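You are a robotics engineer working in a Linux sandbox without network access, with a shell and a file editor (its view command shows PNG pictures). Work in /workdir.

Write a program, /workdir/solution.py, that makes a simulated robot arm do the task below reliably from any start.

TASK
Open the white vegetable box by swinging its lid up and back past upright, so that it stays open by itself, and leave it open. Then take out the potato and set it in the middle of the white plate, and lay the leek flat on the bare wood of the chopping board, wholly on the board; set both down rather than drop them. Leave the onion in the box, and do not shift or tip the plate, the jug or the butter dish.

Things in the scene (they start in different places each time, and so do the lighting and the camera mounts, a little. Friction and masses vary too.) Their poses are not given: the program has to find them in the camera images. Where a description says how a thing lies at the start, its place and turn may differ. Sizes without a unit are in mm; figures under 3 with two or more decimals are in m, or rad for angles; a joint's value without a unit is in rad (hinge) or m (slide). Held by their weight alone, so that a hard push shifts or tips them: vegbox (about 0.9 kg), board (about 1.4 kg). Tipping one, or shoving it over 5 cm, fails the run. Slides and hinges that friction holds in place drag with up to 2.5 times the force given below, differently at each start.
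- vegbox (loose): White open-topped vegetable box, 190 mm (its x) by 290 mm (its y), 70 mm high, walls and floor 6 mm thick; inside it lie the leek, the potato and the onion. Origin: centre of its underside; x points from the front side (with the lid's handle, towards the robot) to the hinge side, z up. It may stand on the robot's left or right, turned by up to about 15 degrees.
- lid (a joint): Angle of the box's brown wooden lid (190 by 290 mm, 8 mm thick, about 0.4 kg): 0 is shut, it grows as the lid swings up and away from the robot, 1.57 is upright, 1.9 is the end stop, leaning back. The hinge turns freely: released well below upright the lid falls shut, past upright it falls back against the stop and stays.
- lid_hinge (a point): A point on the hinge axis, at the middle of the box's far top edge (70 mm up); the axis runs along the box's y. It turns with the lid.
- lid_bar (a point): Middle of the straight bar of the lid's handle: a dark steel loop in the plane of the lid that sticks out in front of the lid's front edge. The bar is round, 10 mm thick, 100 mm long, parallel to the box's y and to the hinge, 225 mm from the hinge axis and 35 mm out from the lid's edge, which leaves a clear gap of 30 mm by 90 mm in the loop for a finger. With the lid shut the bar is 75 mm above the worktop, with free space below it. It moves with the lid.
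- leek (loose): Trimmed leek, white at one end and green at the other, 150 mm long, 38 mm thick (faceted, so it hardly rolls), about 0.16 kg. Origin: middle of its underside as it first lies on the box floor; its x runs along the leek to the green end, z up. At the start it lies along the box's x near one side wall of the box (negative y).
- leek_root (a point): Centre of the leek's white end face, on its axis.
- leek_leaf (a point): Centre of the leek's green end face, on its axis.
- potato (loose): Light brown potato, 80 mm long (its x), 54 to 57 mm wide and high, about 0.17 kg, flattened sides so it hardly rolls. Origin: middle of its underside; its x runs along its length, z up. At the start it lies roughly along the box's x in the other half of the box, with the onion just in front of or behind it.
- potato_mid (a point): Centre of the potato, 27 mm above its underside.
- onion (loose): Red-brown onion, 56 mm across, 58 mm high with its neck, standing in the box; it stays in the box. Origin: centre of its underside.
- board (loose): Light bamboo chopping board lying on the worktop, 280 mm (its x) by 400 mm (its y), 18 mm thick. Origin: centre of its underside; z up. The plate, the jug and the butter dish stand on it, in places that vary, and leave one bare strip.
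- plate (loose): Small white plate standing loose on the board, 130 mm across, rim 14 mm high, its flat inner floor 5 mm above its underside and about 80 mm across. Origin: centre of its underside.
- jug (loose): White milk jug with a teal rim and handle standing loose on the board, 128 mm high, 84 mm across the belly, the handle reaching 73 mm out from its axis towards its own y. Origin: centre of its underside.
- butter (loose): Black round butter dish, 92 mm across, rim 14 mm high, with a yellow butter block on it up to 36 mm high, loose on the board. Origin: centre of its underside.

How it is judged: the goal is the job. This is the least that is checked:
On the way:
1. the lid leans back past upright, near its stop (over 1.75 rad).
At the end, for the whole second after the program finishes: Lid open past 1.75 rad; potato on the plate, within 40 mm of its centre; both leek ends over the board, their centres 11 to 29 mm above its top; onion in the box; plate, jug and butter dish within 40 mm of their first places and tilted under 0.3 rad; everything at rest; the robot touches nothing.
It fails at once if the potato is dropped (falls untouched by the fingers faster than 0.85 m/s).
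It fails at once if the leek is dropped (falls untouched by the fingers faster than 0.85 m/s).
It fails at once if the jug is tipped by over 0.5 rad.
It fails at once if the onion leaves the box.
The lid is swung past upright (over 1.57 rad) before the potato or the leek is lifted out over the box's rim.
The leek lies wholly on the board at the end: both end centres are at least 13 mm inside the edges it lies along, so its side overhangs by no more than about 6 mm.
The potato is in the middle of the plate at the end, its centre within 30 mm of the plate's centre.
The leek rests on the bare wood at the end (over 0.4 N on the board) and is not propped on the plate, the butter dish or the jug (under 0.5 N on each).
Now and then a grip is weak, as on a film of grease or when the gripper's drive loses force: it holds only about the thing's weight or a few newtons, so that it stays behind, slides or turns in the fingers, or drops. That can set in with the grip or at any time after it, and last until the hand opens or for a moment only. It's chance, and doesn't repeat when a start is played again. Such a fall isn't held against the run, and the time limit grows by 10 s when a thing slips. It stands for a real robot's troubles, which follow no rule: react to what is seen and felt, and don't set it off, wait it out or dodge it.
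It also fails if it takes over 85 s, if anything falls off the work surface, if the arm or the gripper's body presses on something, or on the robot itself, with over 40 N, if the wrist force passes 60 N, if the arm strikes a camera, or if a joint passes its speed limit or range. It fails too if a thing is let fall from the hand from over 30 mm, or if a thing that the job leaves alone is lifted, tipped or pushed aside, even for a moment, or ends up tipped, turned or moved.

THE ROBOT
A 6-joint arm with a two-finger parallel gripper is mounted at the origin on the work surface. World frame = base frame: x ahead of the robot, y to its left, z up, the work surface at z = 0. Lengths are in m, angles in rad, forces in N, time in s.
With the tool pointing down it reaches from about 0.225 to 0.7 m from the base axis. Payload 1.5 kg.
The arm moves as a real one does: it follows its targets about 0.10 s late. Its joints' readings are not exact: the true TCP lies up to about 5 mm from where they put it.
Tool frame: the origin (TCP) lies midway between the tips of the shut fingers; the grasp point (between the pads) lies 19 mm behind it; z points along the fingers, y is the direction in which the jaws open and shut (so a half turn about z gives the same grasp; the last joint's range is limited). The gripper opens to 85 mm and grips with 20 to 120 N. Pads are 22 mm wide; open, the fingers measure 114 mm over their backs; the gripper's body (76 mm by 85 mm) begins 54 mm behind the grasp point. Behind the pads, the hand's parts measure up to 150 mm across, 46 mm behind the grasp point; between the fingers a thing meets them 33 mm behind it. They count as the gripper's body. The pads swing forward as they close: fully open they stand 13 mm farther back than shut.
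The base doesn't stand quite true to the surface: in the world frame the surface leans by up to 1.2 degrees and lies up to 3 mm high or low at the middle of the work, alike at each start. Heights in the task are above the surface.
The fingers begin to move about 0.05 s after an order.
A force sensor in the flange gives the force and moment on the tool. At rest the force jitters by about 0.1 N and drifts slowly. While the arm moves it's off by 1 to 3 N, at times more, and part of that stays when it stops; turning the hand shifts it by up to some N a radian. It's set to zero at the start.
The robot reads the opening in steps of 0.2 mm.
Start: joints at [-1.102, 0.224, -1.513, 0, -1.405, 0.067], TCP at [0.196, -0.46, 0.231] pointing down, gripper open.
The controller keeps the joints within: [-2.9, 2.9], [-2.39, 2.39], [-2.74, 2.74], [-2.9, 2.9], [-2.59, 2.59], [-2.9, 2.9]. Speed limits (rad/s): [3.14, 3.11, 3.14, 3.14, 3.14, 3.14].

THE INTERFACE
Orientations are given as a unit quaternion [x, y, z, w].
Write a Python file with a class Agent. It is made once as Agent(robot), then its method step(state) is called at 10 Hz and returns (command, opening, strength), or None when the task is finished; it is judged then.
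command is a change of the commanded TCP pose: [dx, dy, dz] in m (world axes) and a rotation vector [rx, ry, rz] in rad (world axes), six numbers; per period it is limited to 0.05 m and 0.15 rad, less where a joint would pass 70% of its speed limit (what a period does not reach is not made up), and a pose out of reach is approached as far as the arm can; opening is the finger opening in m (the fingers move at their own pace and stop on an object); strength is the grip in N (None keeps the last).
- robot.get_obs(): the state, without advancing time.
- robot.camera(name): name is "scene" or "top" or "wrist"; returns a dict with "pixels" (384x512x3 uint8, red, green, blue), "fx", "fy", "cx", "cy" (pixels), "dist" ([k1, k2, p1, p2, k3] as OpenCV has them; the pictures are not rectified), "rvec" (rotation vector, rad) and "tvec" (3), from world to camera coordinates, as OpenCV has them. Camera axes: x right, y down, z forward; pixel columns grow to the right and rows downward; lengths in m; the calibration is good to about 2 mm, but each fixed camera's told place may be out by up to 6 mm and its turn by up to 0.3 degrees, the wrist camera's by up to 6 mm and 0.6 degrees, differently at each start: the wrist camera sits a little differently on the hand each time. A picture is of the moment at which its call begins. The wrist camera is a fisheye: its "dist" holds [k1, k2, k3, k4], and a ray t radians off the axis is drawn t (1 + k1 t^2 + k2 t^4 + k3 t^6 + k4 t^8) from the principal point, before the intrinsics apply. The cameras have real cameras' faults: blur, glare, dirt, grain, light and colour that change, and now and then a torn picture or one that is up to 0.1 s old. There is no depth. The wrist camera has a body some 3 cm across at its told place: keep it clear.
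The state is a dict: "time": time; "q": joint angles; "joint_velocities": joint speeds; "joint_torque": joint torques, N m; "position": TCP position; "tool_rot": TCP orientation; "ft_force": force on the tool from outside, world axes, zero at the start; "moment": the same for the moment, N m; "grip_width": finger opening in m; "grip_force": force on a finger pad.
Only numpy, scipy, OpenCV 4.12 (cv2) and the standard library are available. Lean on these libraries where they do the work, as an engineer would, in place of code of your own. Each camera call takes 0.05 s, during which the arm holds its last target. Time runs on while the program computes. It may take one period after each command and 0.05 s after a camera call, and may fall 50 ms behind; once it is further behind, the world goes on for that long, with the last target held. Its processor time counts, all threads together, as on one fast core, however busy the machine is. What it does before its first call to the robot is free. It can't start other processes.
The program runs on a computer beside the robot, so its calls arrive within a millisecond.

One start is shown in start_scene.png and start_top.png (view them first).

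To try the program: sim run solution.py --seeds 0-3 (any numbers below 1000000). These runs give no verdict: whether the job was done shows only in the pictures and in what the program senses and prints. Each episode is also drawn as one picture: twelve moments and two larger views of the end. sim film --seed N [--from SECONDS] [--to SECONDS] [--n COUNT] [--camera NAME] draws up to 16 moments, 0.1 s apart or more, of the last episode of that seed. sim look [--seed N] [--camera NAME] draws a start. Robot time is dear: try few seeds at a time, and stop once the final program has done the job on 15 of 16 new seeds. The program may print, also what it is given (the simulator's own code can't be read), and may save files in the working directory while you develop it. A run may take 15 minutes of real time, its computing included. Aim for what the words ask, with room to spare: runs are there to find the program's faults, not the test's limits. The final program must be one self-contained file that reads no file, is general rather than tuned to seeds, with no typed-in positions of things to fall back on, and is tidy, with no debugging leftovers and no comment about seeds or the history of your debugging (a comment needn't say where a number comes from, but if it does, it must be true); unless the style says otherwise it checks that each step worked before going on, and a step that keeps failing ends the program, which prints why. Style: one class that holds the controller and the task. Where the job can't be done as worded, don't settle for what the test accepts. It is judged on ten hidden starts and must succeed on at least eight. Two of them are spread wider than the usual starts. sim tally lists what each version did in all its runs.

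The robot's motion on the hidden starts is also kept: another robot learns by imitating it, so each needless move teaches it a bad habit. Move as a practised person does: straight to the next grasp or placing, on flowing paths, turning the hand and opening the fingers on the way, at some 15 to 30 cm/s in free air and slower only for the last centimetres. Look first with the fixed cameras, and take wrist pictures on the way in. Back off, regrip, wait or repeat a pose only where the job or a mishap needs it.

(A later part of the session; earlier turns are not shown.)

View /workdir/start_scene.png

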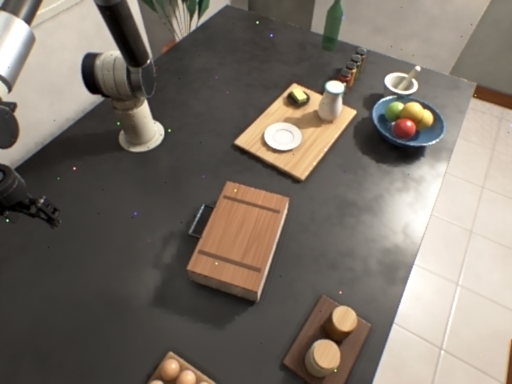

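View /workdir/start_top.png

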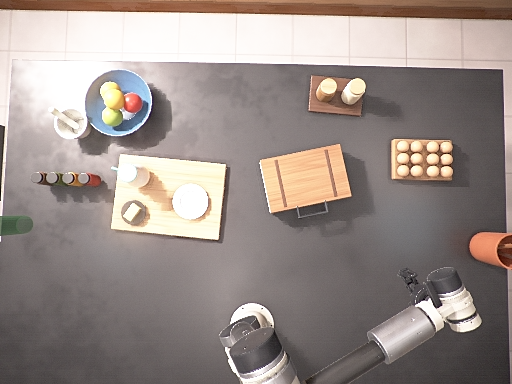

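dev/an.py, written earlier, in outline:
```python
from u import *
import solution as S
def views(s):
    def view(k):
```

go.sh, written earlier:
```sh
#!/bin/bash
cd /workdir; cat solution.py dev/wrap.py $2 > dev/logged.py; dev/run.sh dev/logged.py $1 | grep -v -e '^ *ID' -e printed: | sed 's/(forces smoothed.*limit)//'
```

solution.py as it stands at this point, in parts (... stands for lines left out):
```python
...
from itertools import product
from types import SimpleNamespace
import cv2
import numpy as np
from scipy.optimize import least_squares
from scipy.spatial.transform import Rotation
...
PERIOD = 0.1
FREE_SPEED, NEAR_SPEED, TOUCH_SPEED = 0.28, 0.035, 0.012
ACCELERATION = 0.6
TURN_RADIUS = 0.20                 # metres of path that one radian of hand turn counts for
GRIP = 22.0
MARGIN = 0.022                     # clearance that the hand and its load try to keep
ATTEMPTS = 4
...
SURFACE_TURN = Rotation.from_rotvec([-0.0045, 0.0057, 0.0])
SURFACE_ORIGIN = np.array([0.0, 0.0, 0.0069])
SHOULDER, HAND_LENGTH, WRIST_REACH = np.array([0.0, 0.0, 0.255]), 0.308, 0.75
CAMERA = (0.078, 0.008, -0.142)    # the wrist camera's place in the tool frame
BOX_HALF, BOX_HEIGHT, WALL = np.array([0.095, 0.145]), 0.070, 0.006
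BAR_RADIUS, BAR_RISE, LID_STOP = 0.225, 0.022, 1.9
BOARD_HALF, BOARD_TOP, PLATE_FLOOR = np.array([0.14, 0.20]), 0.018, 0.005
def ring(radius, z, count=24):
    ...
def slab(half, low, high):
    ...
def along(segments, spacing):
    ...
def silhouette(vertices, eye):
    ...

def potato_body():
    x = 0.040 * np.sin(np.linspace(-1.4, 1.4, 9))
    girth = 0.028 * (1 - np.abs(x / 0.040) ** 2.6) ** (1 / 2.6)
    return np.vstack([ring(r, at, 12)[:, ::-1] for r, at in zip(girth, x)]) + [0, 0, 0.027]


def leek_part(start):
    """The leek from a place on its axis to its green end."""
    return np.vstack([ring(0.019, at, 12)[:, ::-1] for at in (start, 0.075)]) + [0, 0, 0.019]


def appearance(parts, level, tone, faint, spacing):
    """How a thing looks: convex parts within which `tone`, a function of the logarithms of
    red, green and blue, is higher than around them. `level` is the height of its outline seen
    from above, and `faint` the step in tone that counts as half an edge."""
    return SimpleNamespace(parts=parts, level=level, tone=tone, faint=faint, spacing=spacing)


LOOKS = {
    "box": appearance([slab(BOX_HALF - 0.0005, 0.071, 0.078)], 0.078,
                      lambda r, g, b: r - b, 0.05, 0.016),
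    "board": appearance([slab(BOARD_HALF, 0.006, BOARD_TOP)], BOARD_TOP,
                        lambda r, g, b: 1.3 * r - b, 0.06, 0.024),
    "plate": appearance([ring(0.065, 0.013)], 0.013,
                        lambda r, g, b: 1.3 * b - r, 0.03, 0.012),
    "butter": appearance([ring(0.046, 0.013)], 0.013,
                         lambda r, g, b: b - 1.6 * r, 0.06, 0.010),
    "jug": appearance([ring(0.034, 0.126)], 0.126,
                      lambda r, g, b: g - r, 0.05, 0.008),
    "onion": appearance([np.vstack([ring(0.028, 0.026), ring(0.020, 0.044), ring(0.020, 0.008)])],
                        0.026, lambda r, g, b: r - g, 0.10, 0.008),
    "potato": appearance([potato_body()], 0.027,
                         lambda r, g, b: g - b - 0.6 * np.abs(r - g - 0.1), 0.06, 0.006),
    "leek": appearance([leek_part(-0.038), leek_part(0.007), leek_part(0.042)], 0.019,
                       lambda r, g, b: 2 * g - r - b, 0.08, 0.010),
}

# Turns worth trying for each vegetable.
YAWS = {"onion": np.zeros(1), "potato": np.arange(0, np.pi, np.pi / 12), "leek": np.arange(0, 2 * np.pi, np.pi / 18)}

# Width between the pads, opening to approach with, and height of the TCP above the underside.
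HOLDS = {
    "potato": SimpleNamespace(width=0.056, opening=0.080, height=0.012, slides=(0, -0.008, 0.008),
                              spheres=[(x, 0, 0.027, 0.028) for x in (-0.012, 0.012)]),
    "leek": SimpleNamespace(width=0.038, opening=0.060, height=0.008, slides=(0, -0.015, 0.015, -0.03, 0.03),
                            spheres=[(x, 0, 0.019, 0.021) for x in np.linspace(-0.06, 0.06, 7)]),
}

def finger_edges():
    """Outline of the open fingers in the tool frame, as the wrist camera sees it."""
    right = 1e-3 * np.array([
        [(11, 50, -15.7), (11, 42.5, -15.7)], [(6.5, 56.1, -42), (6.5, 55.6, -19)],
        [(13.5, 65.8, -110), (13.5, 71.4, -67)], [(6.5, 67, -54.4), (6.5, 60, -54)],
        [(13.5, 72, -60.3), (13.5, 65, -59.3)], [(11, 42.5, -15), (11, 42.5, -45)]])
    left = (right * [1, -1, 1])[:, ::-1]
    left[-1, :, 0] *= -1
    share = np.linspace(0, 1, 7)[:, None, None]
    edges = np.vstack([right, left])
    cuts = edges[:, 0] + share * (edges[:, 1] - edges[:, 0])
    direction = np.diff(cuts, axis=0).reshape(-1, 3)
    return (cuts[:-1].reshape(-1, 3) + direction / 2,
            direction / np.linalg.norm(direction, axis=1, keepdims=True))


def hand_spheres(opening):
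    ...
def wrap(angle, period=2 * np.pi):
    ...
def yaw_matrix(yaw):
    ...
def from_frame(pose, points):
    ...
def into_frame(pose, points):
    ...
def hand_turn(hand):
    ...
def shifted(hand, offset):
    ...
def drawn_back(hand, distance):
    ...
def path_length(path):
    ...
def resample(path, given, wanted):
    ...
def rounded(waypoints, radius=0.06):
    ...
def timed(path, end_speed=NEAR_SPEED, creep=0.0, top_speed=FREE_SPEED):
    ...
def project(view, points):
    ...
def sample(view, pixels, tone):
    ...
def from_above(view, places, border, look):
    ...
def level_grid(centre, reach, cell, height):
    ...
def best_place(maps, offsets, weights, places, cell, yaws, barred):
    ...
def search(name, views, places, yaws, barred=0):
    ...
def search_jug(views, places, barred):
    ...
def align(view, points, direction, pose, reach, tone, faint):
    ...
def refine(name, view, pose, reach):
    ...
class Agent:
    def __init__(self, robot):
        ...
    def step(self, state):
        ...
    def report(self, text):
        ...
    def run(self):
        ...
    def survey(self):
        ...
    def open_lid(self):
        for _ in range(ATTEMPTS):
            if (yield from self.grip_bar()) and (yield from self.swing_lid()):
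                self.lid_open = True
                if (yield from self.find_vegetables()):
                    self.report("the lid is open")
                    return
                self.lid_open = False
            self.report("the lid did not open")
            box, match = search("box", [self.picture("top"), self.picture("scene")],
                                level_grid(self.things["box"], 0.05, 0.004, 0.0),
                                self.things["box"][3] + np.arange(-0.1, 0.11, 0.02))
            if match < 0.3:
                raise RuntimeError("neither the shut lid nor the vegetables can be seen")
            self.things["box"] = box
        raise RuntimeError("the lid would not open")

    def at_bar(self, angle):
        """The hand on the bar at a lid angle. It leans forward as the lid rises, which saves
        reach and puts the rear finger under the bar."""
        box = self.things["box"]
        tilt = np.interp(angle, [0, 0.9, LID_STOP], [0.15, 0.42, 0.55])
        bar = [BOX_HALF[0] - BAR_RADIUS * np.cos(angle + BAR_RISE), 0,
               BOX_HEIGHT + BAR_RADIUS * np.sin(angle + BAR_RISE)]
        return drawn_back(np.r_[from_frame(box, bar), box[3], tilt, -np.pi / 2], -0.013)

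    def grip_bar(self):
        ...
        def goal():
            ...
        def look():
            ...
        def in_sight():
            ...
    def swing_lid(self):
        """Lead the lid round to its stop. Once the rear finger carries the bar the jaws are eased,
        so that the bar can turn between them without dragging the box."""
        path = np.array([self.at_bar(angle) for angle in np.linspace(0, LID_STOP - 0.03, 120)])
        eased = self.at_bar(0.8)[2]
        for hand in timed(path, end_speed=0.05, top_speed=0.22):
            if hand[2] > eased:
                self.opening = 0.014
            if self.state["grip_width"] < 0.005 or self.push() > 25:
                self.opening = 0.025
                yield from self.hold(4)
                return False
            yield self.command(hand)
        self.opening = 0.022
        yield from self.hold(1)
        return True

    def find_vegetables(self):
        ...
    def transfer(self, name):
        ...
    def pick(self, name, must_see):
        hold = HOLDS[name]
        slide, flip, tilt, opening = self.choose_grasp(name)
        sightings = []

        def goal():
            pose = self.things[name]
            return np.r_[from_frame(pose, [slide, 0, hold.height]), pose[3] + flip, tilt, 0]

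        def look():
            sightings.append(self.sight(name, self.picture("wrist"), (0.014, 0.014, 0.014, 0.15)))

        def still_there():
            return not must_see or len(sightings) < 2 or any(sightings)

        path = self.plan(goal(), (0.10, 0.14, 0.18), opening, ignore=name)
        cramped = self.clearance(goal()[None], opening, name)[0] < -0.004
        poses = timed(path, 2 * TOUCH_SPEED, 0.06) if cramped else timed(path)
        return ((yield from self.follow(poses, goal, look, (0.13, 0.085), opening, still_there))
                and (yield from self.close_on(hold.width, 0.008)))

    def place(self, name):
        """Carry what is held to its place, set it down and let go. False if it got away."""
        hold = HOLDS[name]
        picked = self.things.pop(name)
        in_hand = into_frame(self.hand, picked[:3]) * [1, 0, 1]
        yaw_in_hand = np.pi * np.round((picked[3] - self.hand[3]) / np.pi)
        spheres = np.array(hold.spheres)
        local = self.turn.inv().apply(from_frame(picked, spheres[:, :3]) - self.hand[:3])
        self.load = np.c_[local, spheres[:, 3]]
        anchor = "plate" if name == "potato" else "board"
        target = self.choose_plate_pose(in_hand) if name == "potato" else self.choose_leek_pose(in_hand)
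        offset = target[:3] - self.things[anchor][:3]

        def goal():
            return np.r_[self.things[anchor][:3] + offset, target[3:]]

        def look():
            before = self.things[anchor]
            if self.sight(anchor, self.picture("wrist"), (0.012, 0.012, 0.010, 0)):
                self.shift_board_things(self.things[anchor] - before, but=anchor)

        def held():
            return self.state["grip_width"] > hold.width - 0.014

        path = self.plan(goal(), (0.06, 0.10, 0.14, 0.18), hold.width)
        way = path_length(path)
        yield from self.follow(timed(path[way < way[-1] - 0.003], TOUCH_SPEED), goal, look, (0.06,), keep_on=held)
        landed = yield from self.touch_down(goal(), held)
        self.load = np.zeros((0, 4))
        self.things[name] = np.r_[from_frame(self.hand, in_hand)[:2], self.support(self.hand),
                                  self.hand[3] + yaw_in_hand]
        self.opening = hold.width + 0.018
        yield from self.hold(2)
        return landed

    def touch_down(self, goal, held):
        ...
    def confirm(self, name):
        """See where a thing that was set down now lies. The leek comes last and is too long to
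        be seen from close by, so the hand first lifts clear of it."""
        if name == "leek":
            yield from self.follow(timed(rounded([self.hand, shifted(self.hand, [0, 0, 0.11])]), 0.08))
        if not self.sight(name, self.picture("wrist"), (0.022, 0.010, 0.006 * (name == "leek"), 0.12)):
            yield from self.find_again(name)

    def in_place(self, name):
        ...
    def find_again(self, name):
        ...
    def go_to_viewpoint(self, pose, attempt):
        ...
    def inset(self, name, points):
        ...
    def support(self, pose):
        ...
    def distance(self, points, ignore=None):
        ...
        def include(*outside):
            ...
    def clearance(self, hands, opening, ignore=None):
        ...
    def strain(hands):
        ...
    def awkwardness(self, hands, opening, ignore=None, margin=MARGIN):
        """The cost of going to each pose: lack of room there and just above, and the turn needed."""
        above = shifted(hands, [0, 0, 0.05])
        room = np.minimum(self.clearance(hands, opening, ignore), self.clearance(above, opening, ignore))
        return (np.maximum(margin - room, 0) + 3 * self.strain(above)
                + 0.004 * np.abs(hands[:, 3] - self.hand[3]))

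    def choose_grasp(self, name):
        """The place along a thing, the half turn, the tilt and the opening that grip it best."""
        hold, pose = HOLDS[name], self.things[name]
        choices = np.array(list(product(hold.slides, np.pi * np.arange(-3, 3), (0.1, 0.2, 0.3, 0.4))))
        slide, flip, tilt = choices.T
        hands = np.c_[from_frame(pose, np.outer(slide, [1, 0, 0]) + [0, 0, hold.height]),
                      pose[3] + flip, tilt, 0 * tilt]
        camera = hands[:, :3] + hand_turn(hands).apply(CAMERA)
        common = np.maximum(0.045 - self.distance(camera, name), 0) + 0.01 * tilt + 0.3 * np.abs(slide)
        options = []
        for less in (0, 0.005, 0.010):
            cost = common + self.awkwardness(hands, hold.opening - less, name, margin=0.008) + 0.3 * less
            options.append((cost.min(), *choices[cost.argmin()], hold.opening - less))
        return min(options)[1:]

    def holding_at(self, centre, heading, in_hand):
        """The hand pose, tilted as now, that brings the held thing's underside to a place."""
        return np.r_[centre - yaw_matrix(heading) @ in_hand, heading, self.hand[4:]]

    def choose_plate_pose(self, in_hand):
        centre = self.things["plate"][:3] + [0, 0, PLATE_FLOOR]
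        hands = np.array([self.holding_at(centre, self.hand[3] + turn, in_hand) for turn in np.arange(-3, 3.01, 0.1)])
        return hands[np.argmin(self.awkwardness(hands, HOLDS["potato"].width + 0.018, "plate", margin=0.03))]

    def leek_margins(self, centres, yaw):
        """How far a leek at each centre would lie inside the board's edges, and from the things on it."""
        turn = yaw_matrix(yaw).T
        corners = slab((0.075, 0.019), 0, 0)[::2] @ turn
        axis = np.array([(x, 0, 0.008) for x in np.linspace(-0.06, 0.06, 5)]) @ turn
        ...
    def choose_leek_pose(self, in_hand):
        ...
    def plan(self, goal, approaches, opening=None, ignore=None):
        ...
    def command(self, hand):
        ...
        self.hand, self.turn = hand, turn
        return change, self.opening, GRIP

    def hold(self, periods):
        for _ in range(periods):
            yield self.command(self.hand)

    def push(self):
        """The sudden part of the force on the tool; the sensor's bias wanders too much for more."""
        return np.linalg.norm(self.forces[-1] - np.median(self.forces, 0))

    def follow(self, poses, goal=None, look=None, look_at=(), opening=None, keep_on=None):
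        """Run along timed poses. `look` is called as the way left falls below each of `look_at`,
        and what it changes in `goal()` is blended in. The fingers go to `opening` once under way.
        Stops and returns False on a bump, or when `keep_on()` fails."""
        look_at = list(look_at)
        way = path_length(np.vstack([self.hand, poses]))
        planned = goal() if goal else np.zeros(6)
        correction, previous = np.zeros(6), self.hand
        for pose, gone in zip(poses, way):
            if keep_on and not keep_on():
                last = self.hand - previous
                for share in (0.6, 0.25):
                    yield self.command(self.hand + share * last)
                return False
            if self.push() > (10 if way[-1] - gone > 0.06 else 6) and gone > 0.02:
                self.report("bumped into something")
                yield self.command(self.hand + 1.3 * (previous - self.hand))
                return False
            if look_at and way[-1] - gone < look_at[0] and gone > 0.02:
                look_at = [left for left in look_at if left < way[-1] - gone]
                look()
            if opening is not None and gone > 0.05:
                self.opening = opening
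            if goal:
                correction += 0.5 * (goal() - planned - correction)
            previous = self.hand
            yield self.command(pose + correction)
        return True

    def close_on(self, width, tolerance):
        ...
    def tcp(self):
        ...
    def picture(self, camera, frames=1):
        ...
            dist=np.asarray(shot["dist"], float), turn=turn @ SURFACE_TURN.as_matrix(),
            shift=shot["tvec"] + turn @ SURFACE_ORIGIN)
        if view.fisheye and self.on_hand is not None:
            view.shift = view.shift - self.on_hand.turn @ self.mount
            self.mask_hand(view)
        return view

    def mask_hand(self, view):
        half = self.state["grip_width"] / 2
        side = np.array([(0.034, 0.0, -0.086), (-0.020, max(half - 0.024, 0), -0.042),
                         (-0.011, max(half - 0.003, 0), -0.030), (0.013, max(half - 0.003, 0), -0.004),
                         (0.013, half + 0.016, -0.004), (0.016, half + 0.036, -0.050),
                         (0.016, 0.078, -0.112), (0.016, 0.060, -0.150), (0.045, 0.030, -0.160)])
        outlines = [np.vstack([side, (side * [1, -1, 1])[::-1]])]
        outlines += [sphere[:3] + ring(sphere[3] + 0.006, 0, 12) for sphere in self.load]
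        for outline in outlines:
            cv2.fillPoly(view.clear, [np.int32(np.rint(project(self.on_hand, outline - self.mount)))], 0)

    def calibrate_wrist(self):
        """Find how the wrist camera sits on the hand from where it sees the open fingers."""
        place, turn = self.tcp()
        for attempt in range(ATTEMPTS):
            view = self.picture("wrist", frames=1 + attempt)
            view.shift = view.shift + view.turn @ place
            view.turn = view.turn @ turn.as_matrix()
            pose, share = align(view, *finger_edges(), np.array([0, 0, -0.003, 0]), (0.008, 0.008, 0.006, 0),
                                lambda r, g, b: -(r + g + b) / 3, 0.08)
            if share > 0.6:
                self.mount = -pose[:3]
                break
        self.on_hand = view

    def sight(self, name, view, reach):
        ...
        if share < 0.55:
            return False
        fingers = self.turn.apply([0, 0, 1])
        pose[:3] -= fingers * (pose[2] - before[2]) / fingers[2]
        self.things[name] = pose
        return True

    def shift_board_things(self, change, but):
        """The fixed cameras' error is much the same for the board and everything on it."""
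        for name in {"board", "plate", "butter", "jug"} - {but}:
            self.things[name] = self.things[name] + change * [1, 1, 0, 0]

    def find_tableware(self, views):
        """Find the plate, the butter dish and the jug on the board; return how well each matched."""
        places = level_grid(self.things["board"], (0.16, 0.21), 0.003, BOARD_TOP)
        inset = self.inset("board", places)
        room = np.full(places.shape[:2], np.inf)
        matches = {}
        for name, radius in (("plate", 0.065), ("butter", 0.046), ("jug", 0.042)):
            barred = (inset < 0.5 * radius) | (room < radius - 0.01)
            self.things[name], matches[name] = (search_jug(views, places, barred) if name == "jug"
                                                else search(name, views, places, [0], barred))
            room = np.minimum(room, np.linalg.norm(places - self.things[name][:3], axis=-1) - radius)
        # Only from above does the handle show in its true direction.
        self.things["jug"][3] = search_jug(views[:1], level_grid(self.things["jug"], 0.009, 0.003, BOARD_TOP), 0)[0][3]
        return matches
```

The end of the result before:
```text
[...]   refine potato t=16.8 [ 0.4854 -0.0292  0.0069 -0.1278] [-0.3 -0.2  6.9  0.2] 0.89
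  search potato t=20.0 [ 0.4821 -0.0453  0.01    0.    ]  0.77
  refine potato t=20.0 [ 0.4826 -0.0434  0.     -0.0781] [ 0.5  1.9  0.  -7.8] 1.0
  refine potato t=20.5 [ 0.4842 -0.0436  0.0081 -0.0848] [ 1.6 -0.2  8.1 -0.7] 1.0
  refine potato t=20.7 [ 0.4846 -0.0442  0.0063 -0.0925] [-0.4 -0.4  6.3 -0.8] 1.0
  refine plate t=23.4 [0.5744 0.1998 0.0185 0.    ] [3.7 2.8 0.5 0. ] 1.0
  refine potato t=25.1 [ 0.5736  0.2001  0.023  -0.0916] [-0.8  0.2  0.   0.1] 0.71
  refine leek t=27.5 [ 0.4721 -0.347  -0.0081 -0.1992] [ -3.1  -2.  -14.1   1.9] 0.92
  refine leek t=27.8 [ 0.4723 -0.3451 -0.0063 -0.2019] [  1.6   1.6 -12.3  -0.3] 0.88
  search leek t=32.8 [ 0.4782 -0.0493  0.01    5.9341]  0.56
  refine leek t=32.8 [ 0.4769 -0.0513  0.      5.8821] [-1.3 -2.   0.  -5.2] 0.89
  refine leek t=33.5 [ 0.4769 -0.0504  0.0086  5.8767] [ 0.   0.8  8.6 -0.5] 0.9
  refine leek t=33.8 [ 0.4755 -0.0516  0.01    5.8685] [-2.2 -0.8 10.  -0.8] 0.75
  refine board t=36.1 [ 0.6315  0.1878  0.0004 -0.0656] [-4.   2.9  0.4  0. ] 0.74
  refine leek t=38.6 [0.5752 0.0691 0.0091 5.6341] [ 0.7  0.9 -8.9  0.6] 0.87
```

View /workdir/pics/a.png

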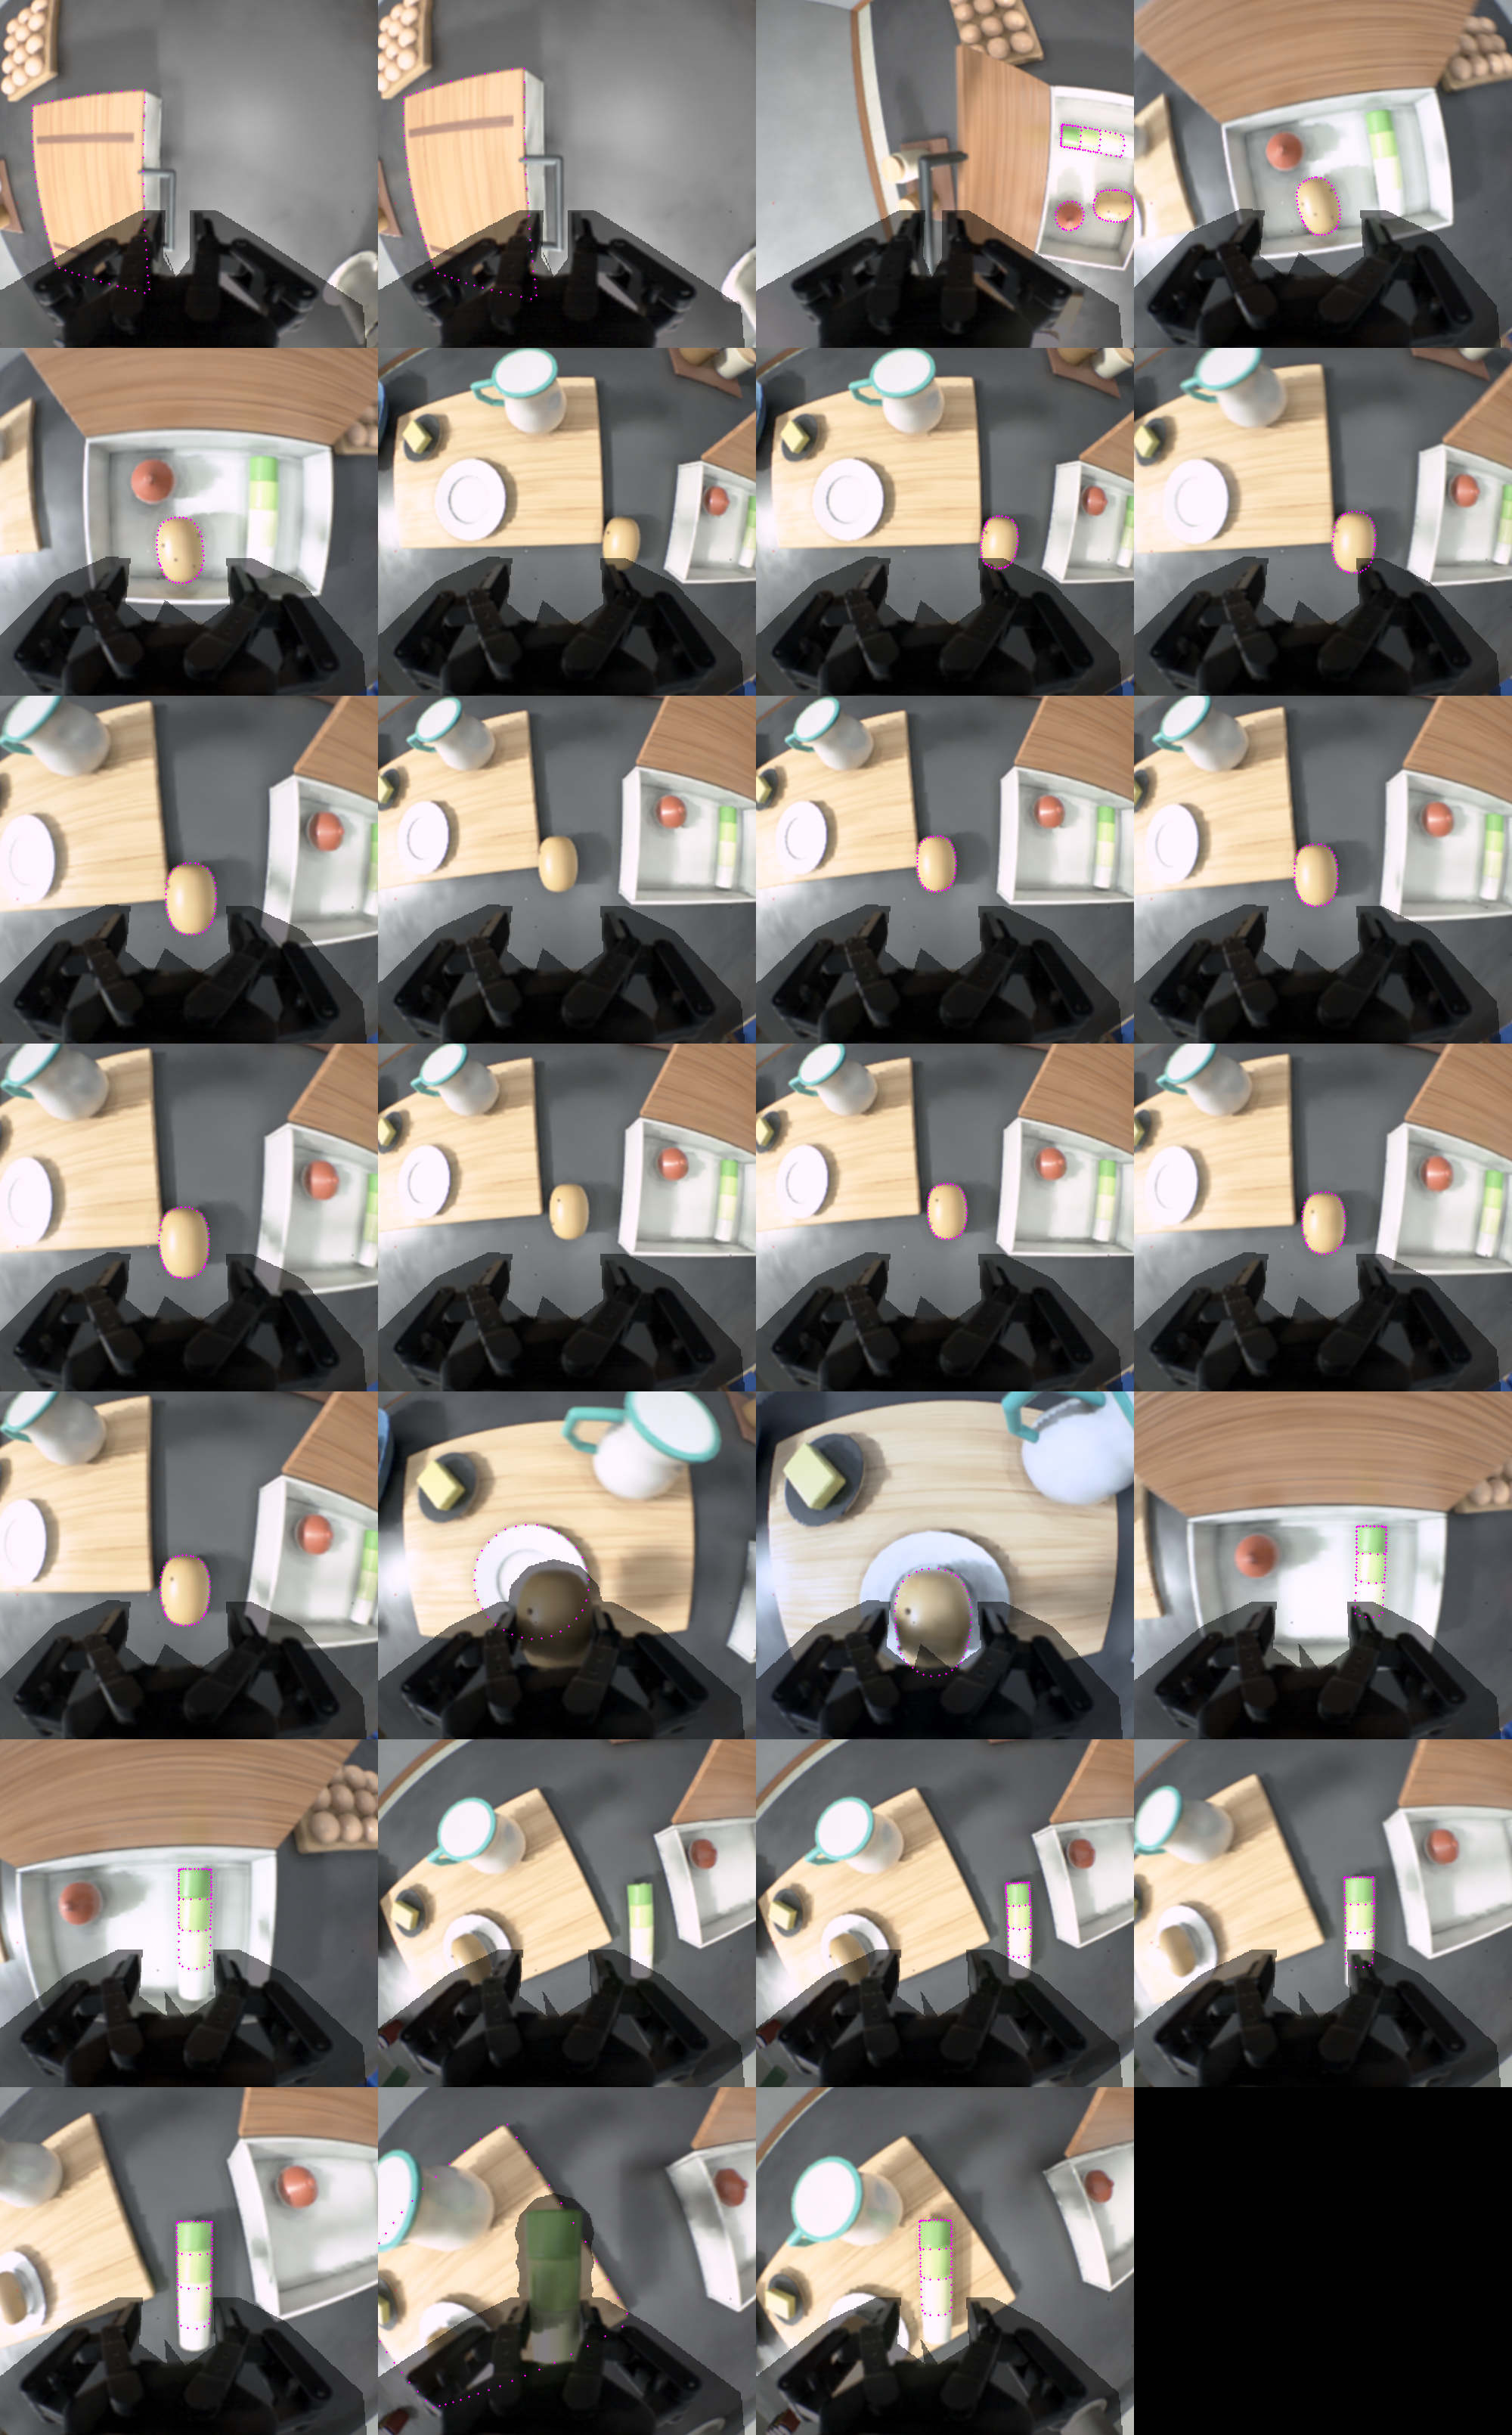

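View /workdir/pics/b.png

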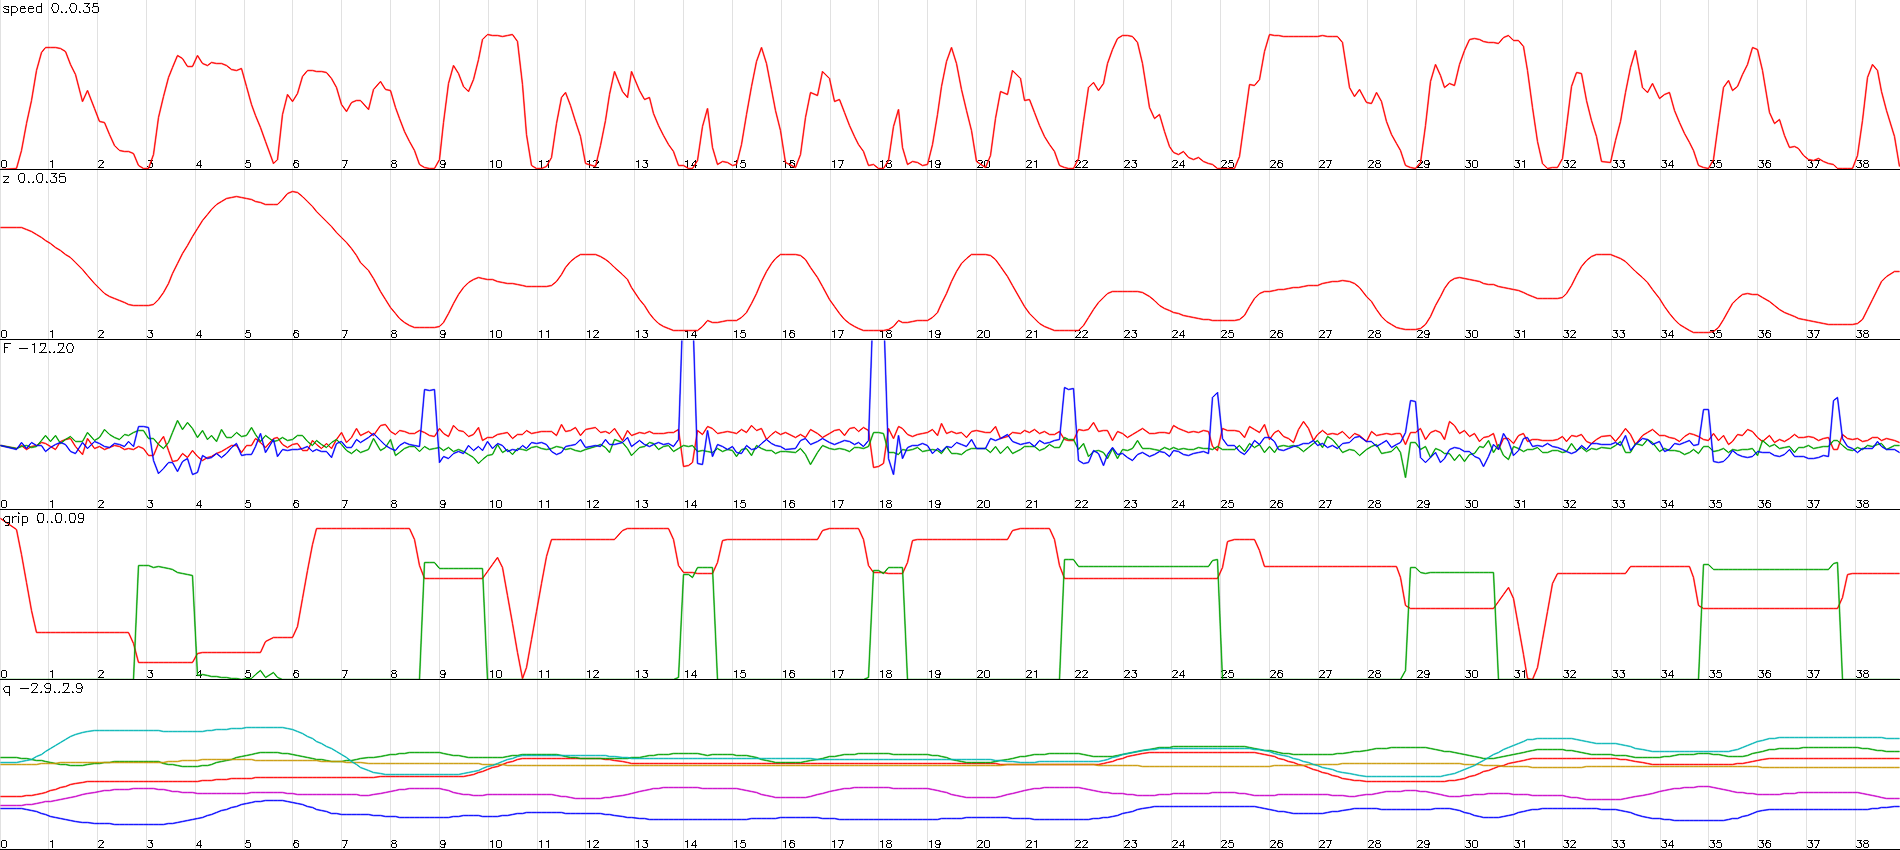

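```bash
cd /workdir/dev; python3 - <<'E'
from an import *
log,ims,LG,things,view,a=views(5);o=[]
for kind,n,k,p0,p,q,_ in LG:
    if kind=='refine' and ims[k][0]=='wrist' and (n in('plate','board') or ims[k][1]['time'] and 22<ims[k][1]['time']<23): o.append(draw(S,view(k),{n:p},1.8))
mont(o,2,'a')
for s in (1,2,3,4,5):
  log=RUN(s)[0]
  for i in range(1,len(log)):
    if log[i][0]['grip_force']<5<log[i-1][0]['grip_force'] and log[i][0]['grip_width']>.03: print(s,log[i-1][0]['time'].__round__(1),log[i-1][2][:3],log[i-1][0]['grip_width'])
E
```

View /workdir/pics/a.png

```text
1 14.8 [ 0.388  -0.3336  0.0356] 0.05355
1 23.4 [ 0.5109 -0.3112  0.0268] 0.03745
2 13.2 [0.4594 0.3319 0.0361] 0.05355
2 23.1 [0.4497 0.1778 0.0268] 0.03745
3 14.2 [ 0.5107 -0.0516  0.0352] 0.05355
3 22.4 [ 0.578  -0.1578  0.0266] 0.03745
4 9.9 [ 0.4906 -0.0908  0.1151] 0.05355
4 14.6 [ 0.485  -0.0291  0.0342] 0.05635
4 18.5 [ 0.486  -0.0293  0.0342] 0.05635
4 24.9 [0.5744 0.1998 0.0358] 0.05355
4 30.6 [ 0.4966 -0.0609  0.0992] 0.03745
4 37.6 [0.5746 0.0682 0.0267] 0.03745
5 11.9 [ 0.5788 -0.055   0.1019] 0.05355
5 22.1 [ 0.5642 -0.1525  0.0356] 0.053725
5 26.7 [0.5291 0.0072 0.1748] 0.03745
5 34.9 [ 0.4583 -0.2601  0.0269] 0.03745
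```

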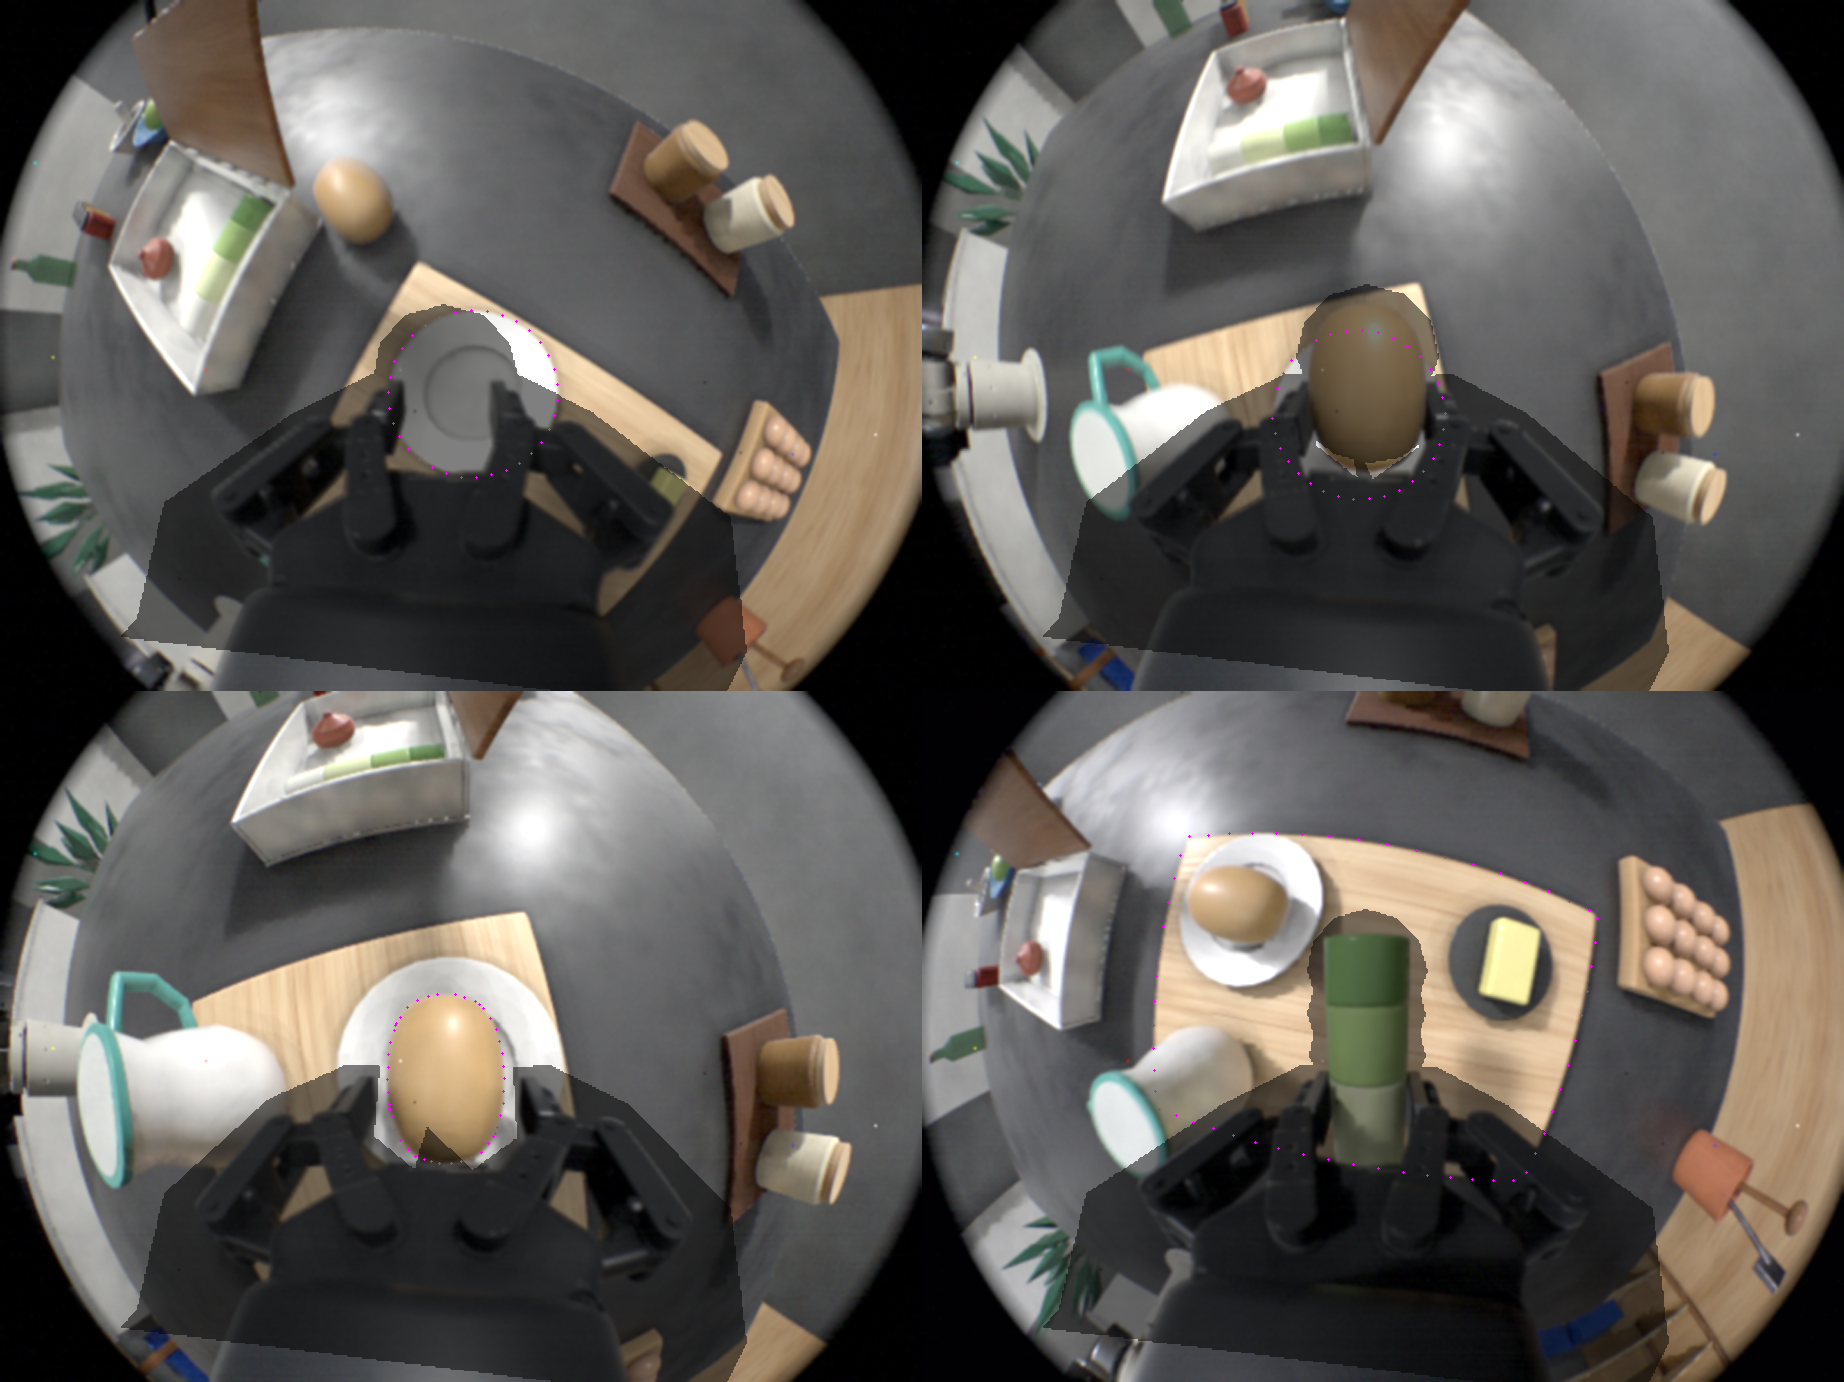

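```bash
cd /workdir; python3 - <<'E'
s=open('solution.py').read()
def rep(a,b):
    global s
    assert s.count(a)==1,a
    s=s.replace(a,b)
def block(a,b,new):
    global s
    i=s.index(a);j=s.index(b,i);s=s[:i]+new+s[j:]
block('        [(11, 50, -15.7)','    share = np.linspace(0, 1, 7)','''        [(9.5, 50, -12.7), (9.5, 42.5, -12.7)], [(5, 56.1, -39), (5, 55.6, -16)],
        [(12, 65.8, -107), (12, 71.4, -64)], [(5, 67, -51.4), (5, 60, -51)],
        [(12, 72, -57.3), (12, 65, -56.3)], [(9.5, 42.5, -12), (9.5, 42.5, -42)]])
    left = (right * [1, -1, 1])[:, ::-1]
    left[-1, :, 0] -= 0.022            # of the left pad it is the far edge that shows
''')
rep("np.array([0, 0, -0.003, 0]), (0.008, 0.008, 0.006, 0)","np.zeros(4), (0.009, 0.008, 0.007, 0)")
block('def leek_part(','def appearance(','''def leek_part(start):
    """The leek from a change in its colour (which shows on its upper side) to its green end."""
    band, end = (ring(0.019, at, 12)[:, ::-1] for at in (start, 0.075))
    return np.vstack([band[band[:, 2] > -0.001], end]) + [0, 0, 0.019]


''')
rep("leek_part(-0.038), leek_part(0.007), leek_part(0.042)","leek_part(-0.036), leek_part(0.010), leek_part(0.043)")
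rep("SimpleNamespace(width=0.056,","SimpleNamespace(width=0.055,")
block('    def mask_hand(','    def calibrate_wrist','''    def mask_hand(self, view):
        half = self.state["grip_width"] / 2
        side = np.array([(-0.020, max(half - 0.020, 0), -0.040), (-0.011, max(half - 0.003, 0), -0.028),
                         (0.012, max(half - 0.003, 0), -0.002), (0.012, half + 0.016, -0.002),
                         (0.015, half + 0.036, -0.048), (0.015, 0.078, -0.112)])
        outlines = [np.vstack([side, (side * [1, -1, 1])[::-1]])]
        outlines += [sphere[:3] + ring(sphere[3] + 0.004, 0, 12) for sphere in self.load]
        outlines = [np.int32(project(self.on_hand, outline - self.mount)) for outline in outlines]
        for outline in outlines:
            cv2.fillPoly(view.clear, [outline], 0)
        view.clear[outlines[0][:, 1].max() - 15:] = 0

''')
# lid
rep('''    def at_bar(self, angle):''','''    def at_bar(self, angle, last_tilt=0.55):''')
rep("[0.15, 0.42, 0.55]","[0.15, 0.42, last_tilt]")
rep('''        path = np.array([self.at_bar(angle) for angle in np.linspace(0, LID_STOP - 0.03, 120)])
''','''        for last_tilt in (0.55, 0.65, 0.75, 0.85):
            if not self.strain(self.at_bar(LID_STOP, last_tilt)[None])[0]:
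                break
        path = np.array([self.at_bar(angle, last_tilt) for angle in np.linspace(0, LID_STOP - 0.03, 120)])
''')
# guard
rep('''            if self.push() > (10 if way[-1] - gone > 0.06 else 6) and gone > 0.02:
''','''            if gone < 0.025:           # what pressed on the hand before it set off is no bump
                self.forces = self.forces[-1:]
            if self.push() > (10 if way[-1] - gone > 0.06 else 6):
''')
# pick
rep('''        slide, flip, tilt, opening = self.choose_grasp(name)
''','''        offset, flip, tilt, opening = self.choose_grasp(name)
''')
rep("from_frame(pose, [slide, 0, hold.height]), pose[3] + flip","from_frame(pose, offset), pose[3] + flip")
block('    def choose_grasp(self','    def holding_at','''    def choose_grasp(self, name):
        """The offset from a thing's underside, the half turn, the tilt and the opening that grip it best."""
        hold, pose = HOLDS[name], self.things[name]
        flips = np.pi * (np.round((self.hand[3] - pose[3]) / np.pi) + np.arange(-1, 2))
        slide, aside, flip, tilt = np.array(list(product(
            hold.slides, (0, -0.006, 0.006), flips, (0.1, 0.2, 0.3, 0.4)))).T
        options = []
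        for opening in hold.opening - np.array([0, 0.005, 0.010]):
            # A fingertip that comes down on the board, beside a thing on the worktop, stops above it.
            offsets = np.c_[slide, aside, 0 * slide]
            tips = from_frame(pose, offsets[:, None] + slab((0.013, opening / 2 + 0.016), 0, 0))
            raised = (self.inset("board", tips).max(1) > 0) & (pose[2] == 0)
            offsets[:, 2] = np.where(raised, BOARD_TOP + 0.004, hold.height)
            hands = np.c_[from_frame(pose, offsets), pose[3] + flip, tilt, 0 * tilt]
            camera = hands[:, :3] + hand_turn(hands).apply(CAMERA)
            cost = (self.awkwardness(hands, opening, name, margin=0.008) + 0.015 * raised
                    + np.maximum(0.045 - self.distance(camera, name), 0) + 0.01 * tilt + 0.3 * np.abs(slide)
                    + 0.4 * (np.abs(aside) + (hold.opening - opening) / 2)
                    + (np.abs(aside) + hold.width / 2 + 0.004 > opening / 2))
            best = cost.argmin()
            options.append((cost[best], offsets[best], flip[best], tilt[best], opening))
        return min(options, key=lambda option: option[0])[1:]

''')
rep('''        path = self.plan(goal(), (0.06, 0.10, 0.14, 0.18), hold.width)
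        way = path_length(path)
        yield from self.follow(timed(path[way < way[-1] - 0.003], TOUCH_SPEED), goal, look, (0.06,), keep_on=held)
        landed = yield from self.touch_down(goal(), held)
''','''        for _ in range(ATTEMPTS):
            path = self.plan(goal(), (0.06, 0.10, 0.14, 0.18), hold.width)
            way = path_length(path)
            poses = timed(path[way < way[-1] - 0.003], TOUCH_SPEED)
            yield from self.follow(poses, goal, look, (0.08 if name == "potato" else 0.06,), keep_on=held)
            if not held() or np.linalg.norm(self.hand[:2] - goal()[:2]) < 0.012:
                break
            # The load caught on something, so it hangs lower than thought: allow for that.
            self.load = np.vstack([self.load, self.load + [0, 0, 0.025, 0]])
            yield from self.rise(0.04)
        else:
            raise RuntimeError(f"the {name} keeps catching on something")
        landed = yield from self.touch_down(goal(), held)
''')
rep('''            yield from self.follow(timed(rounded([self.hand, shifted(self.hand, [0, 0, 0.11])]), 0.08))
        if not self.sight(name, self.picture("wrist"), (0.022, 0.010, 0.006 * (name == "leek"), 0.12)):
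            yield from self.find_again(name)
''','''            yield from self.rise(0.11)
        view = self.picture("wrist")
        if name == "potato":
            self.sight_board("plate", view)
        if not self.sight(name, view, (0.022, 0.010, 0.010 * (name == "leek"), 0.12)):
            yield from self.find_again(name)
''')
rep('''            before = self.things[anchor]
            if self.sight(anchor, self.picture("wrist"), (0.012, 0.012, 0.010, 0)):
                self.shift_board_things(self.things[anchor] - before, but=anchor)
''','''            self.sight_board(anchor, self.picture("wrist"))
''')
block('    def shift_board_things','    def find_tableware','''    def sight_board(self, name, view):
        """Sight the board or the plate, and move the rest with it: the fixed cameras' error is
        much the same for all that stands on the board."""
        before = self.things[name]
        if self.sight(name, view, (0.012, 0.012, 0.010, 0)):
            for other in {"board", "plate", "butter", "jug"} - {name}:
                self.things[other] = self.things[other] + self.things[name] - before

''')
rep('''    def push(self):''','''    def rise(self, height):
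        yield from self.follow(timed(rounded([self.hand, shifted(self.hand, [0, 0, height])]), 0.08))

    def push(self):''')
open('solution.py','w').write(s)
E
dev/go.sh 6-13
```

```text
seed 6: ran (25.84 s, 0.14 s of it while the program computed)
  peaks : {'wrist_N': 15.61, 'joint_speed': 0.37}
    5.6 s: the lid is open
    14.5 s: the potato is in place
    24.2 s: the leek is in place
    24.4 s: done
seed 7: ran (25.37 s, 0.27 s of it while the program computed)
  peaks : {'wrist_N': 14.54, 'joint_speed': 0.36}
    7.6 s: the lid is open
    15.0 s: the potato is in place
    23.7 s: the leek is in place
    24.0 s: done
seed 8: ran (25.9 s)
  peaks : {'wrist_N': 12.9, 'joint_speed': 0.32}
    5.7 s: the lid is open
    9.7 s: the potato slipped
    16.2 s: the potato is in place
    24.2 s: the leek is in place
    24.5 s: done
seed 9: ran (23.6 s)
  peaks : {'wrist_N': 16.04, 'joint_speed': 0.34}
    7.0 s: the lid is open
    13.8 s: the potato is in place
    21.9 s: the leek is in place
    22.2 s: done
seed 10: ran (24.3 s)
  peaks : {'wrist_N': 16.49, 'joint_speed': 0.33}
    6.0 s: the lid is open
    13.3 s: the potato is in place
    22.6 s: the leek is in place
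    22.9 s: done
seed 11: ran (31.8 s)
  peaks : {'wrist_N': 14.89, 'joint_speed': 0.37}
    5.2 s: the lid is open
    12.9 s: the potato is in place
    18.1 s: the leek slipped
    21.9 s: the leek slipped
    30.1 s: the leek is in place
    30.4 s: done
seed 12: ran (23.88 s, 0.08 s of it while the program computed)
  peaks : {'wrist_N': 17.73, 'joint_speed': 0.34}
    7.0 s: the lid is open
    14.2 s: the potato is in place
    22.2 s: the leek is in place
    22.5 s: done
seed 13: ran (24.98 s, 0.08 s of it while the program computed)
  peaks : {'wrist_N': 15.37, 'joint_speed': 0.34}
    7.1 s: the lid is open
    15.8 s: the potato is in place
    23.3 s: the leek is in place
    23.6 s: done
seed 6 drawn, picture: /workdir/pics/film_46_6.png
seed 7 drawn, picture: /workdir/pics/film_46_7.png
seed 8 drawn, picture: /workdir/pics/film_46_8.png
seed 9 drawn, picture: /workdir/pics/film_46_9.png
seed 10 drawn, picture: /workdir/pics/film_46_10.png
seed 11 drawn, picture: /workdir/pics/film_46_11.png
seed 12 drawn, picture: /workdir/pics/film_46_12.png
seed 13 drawn, picture: /workdir/pics/film_46_13.png
8 run
```

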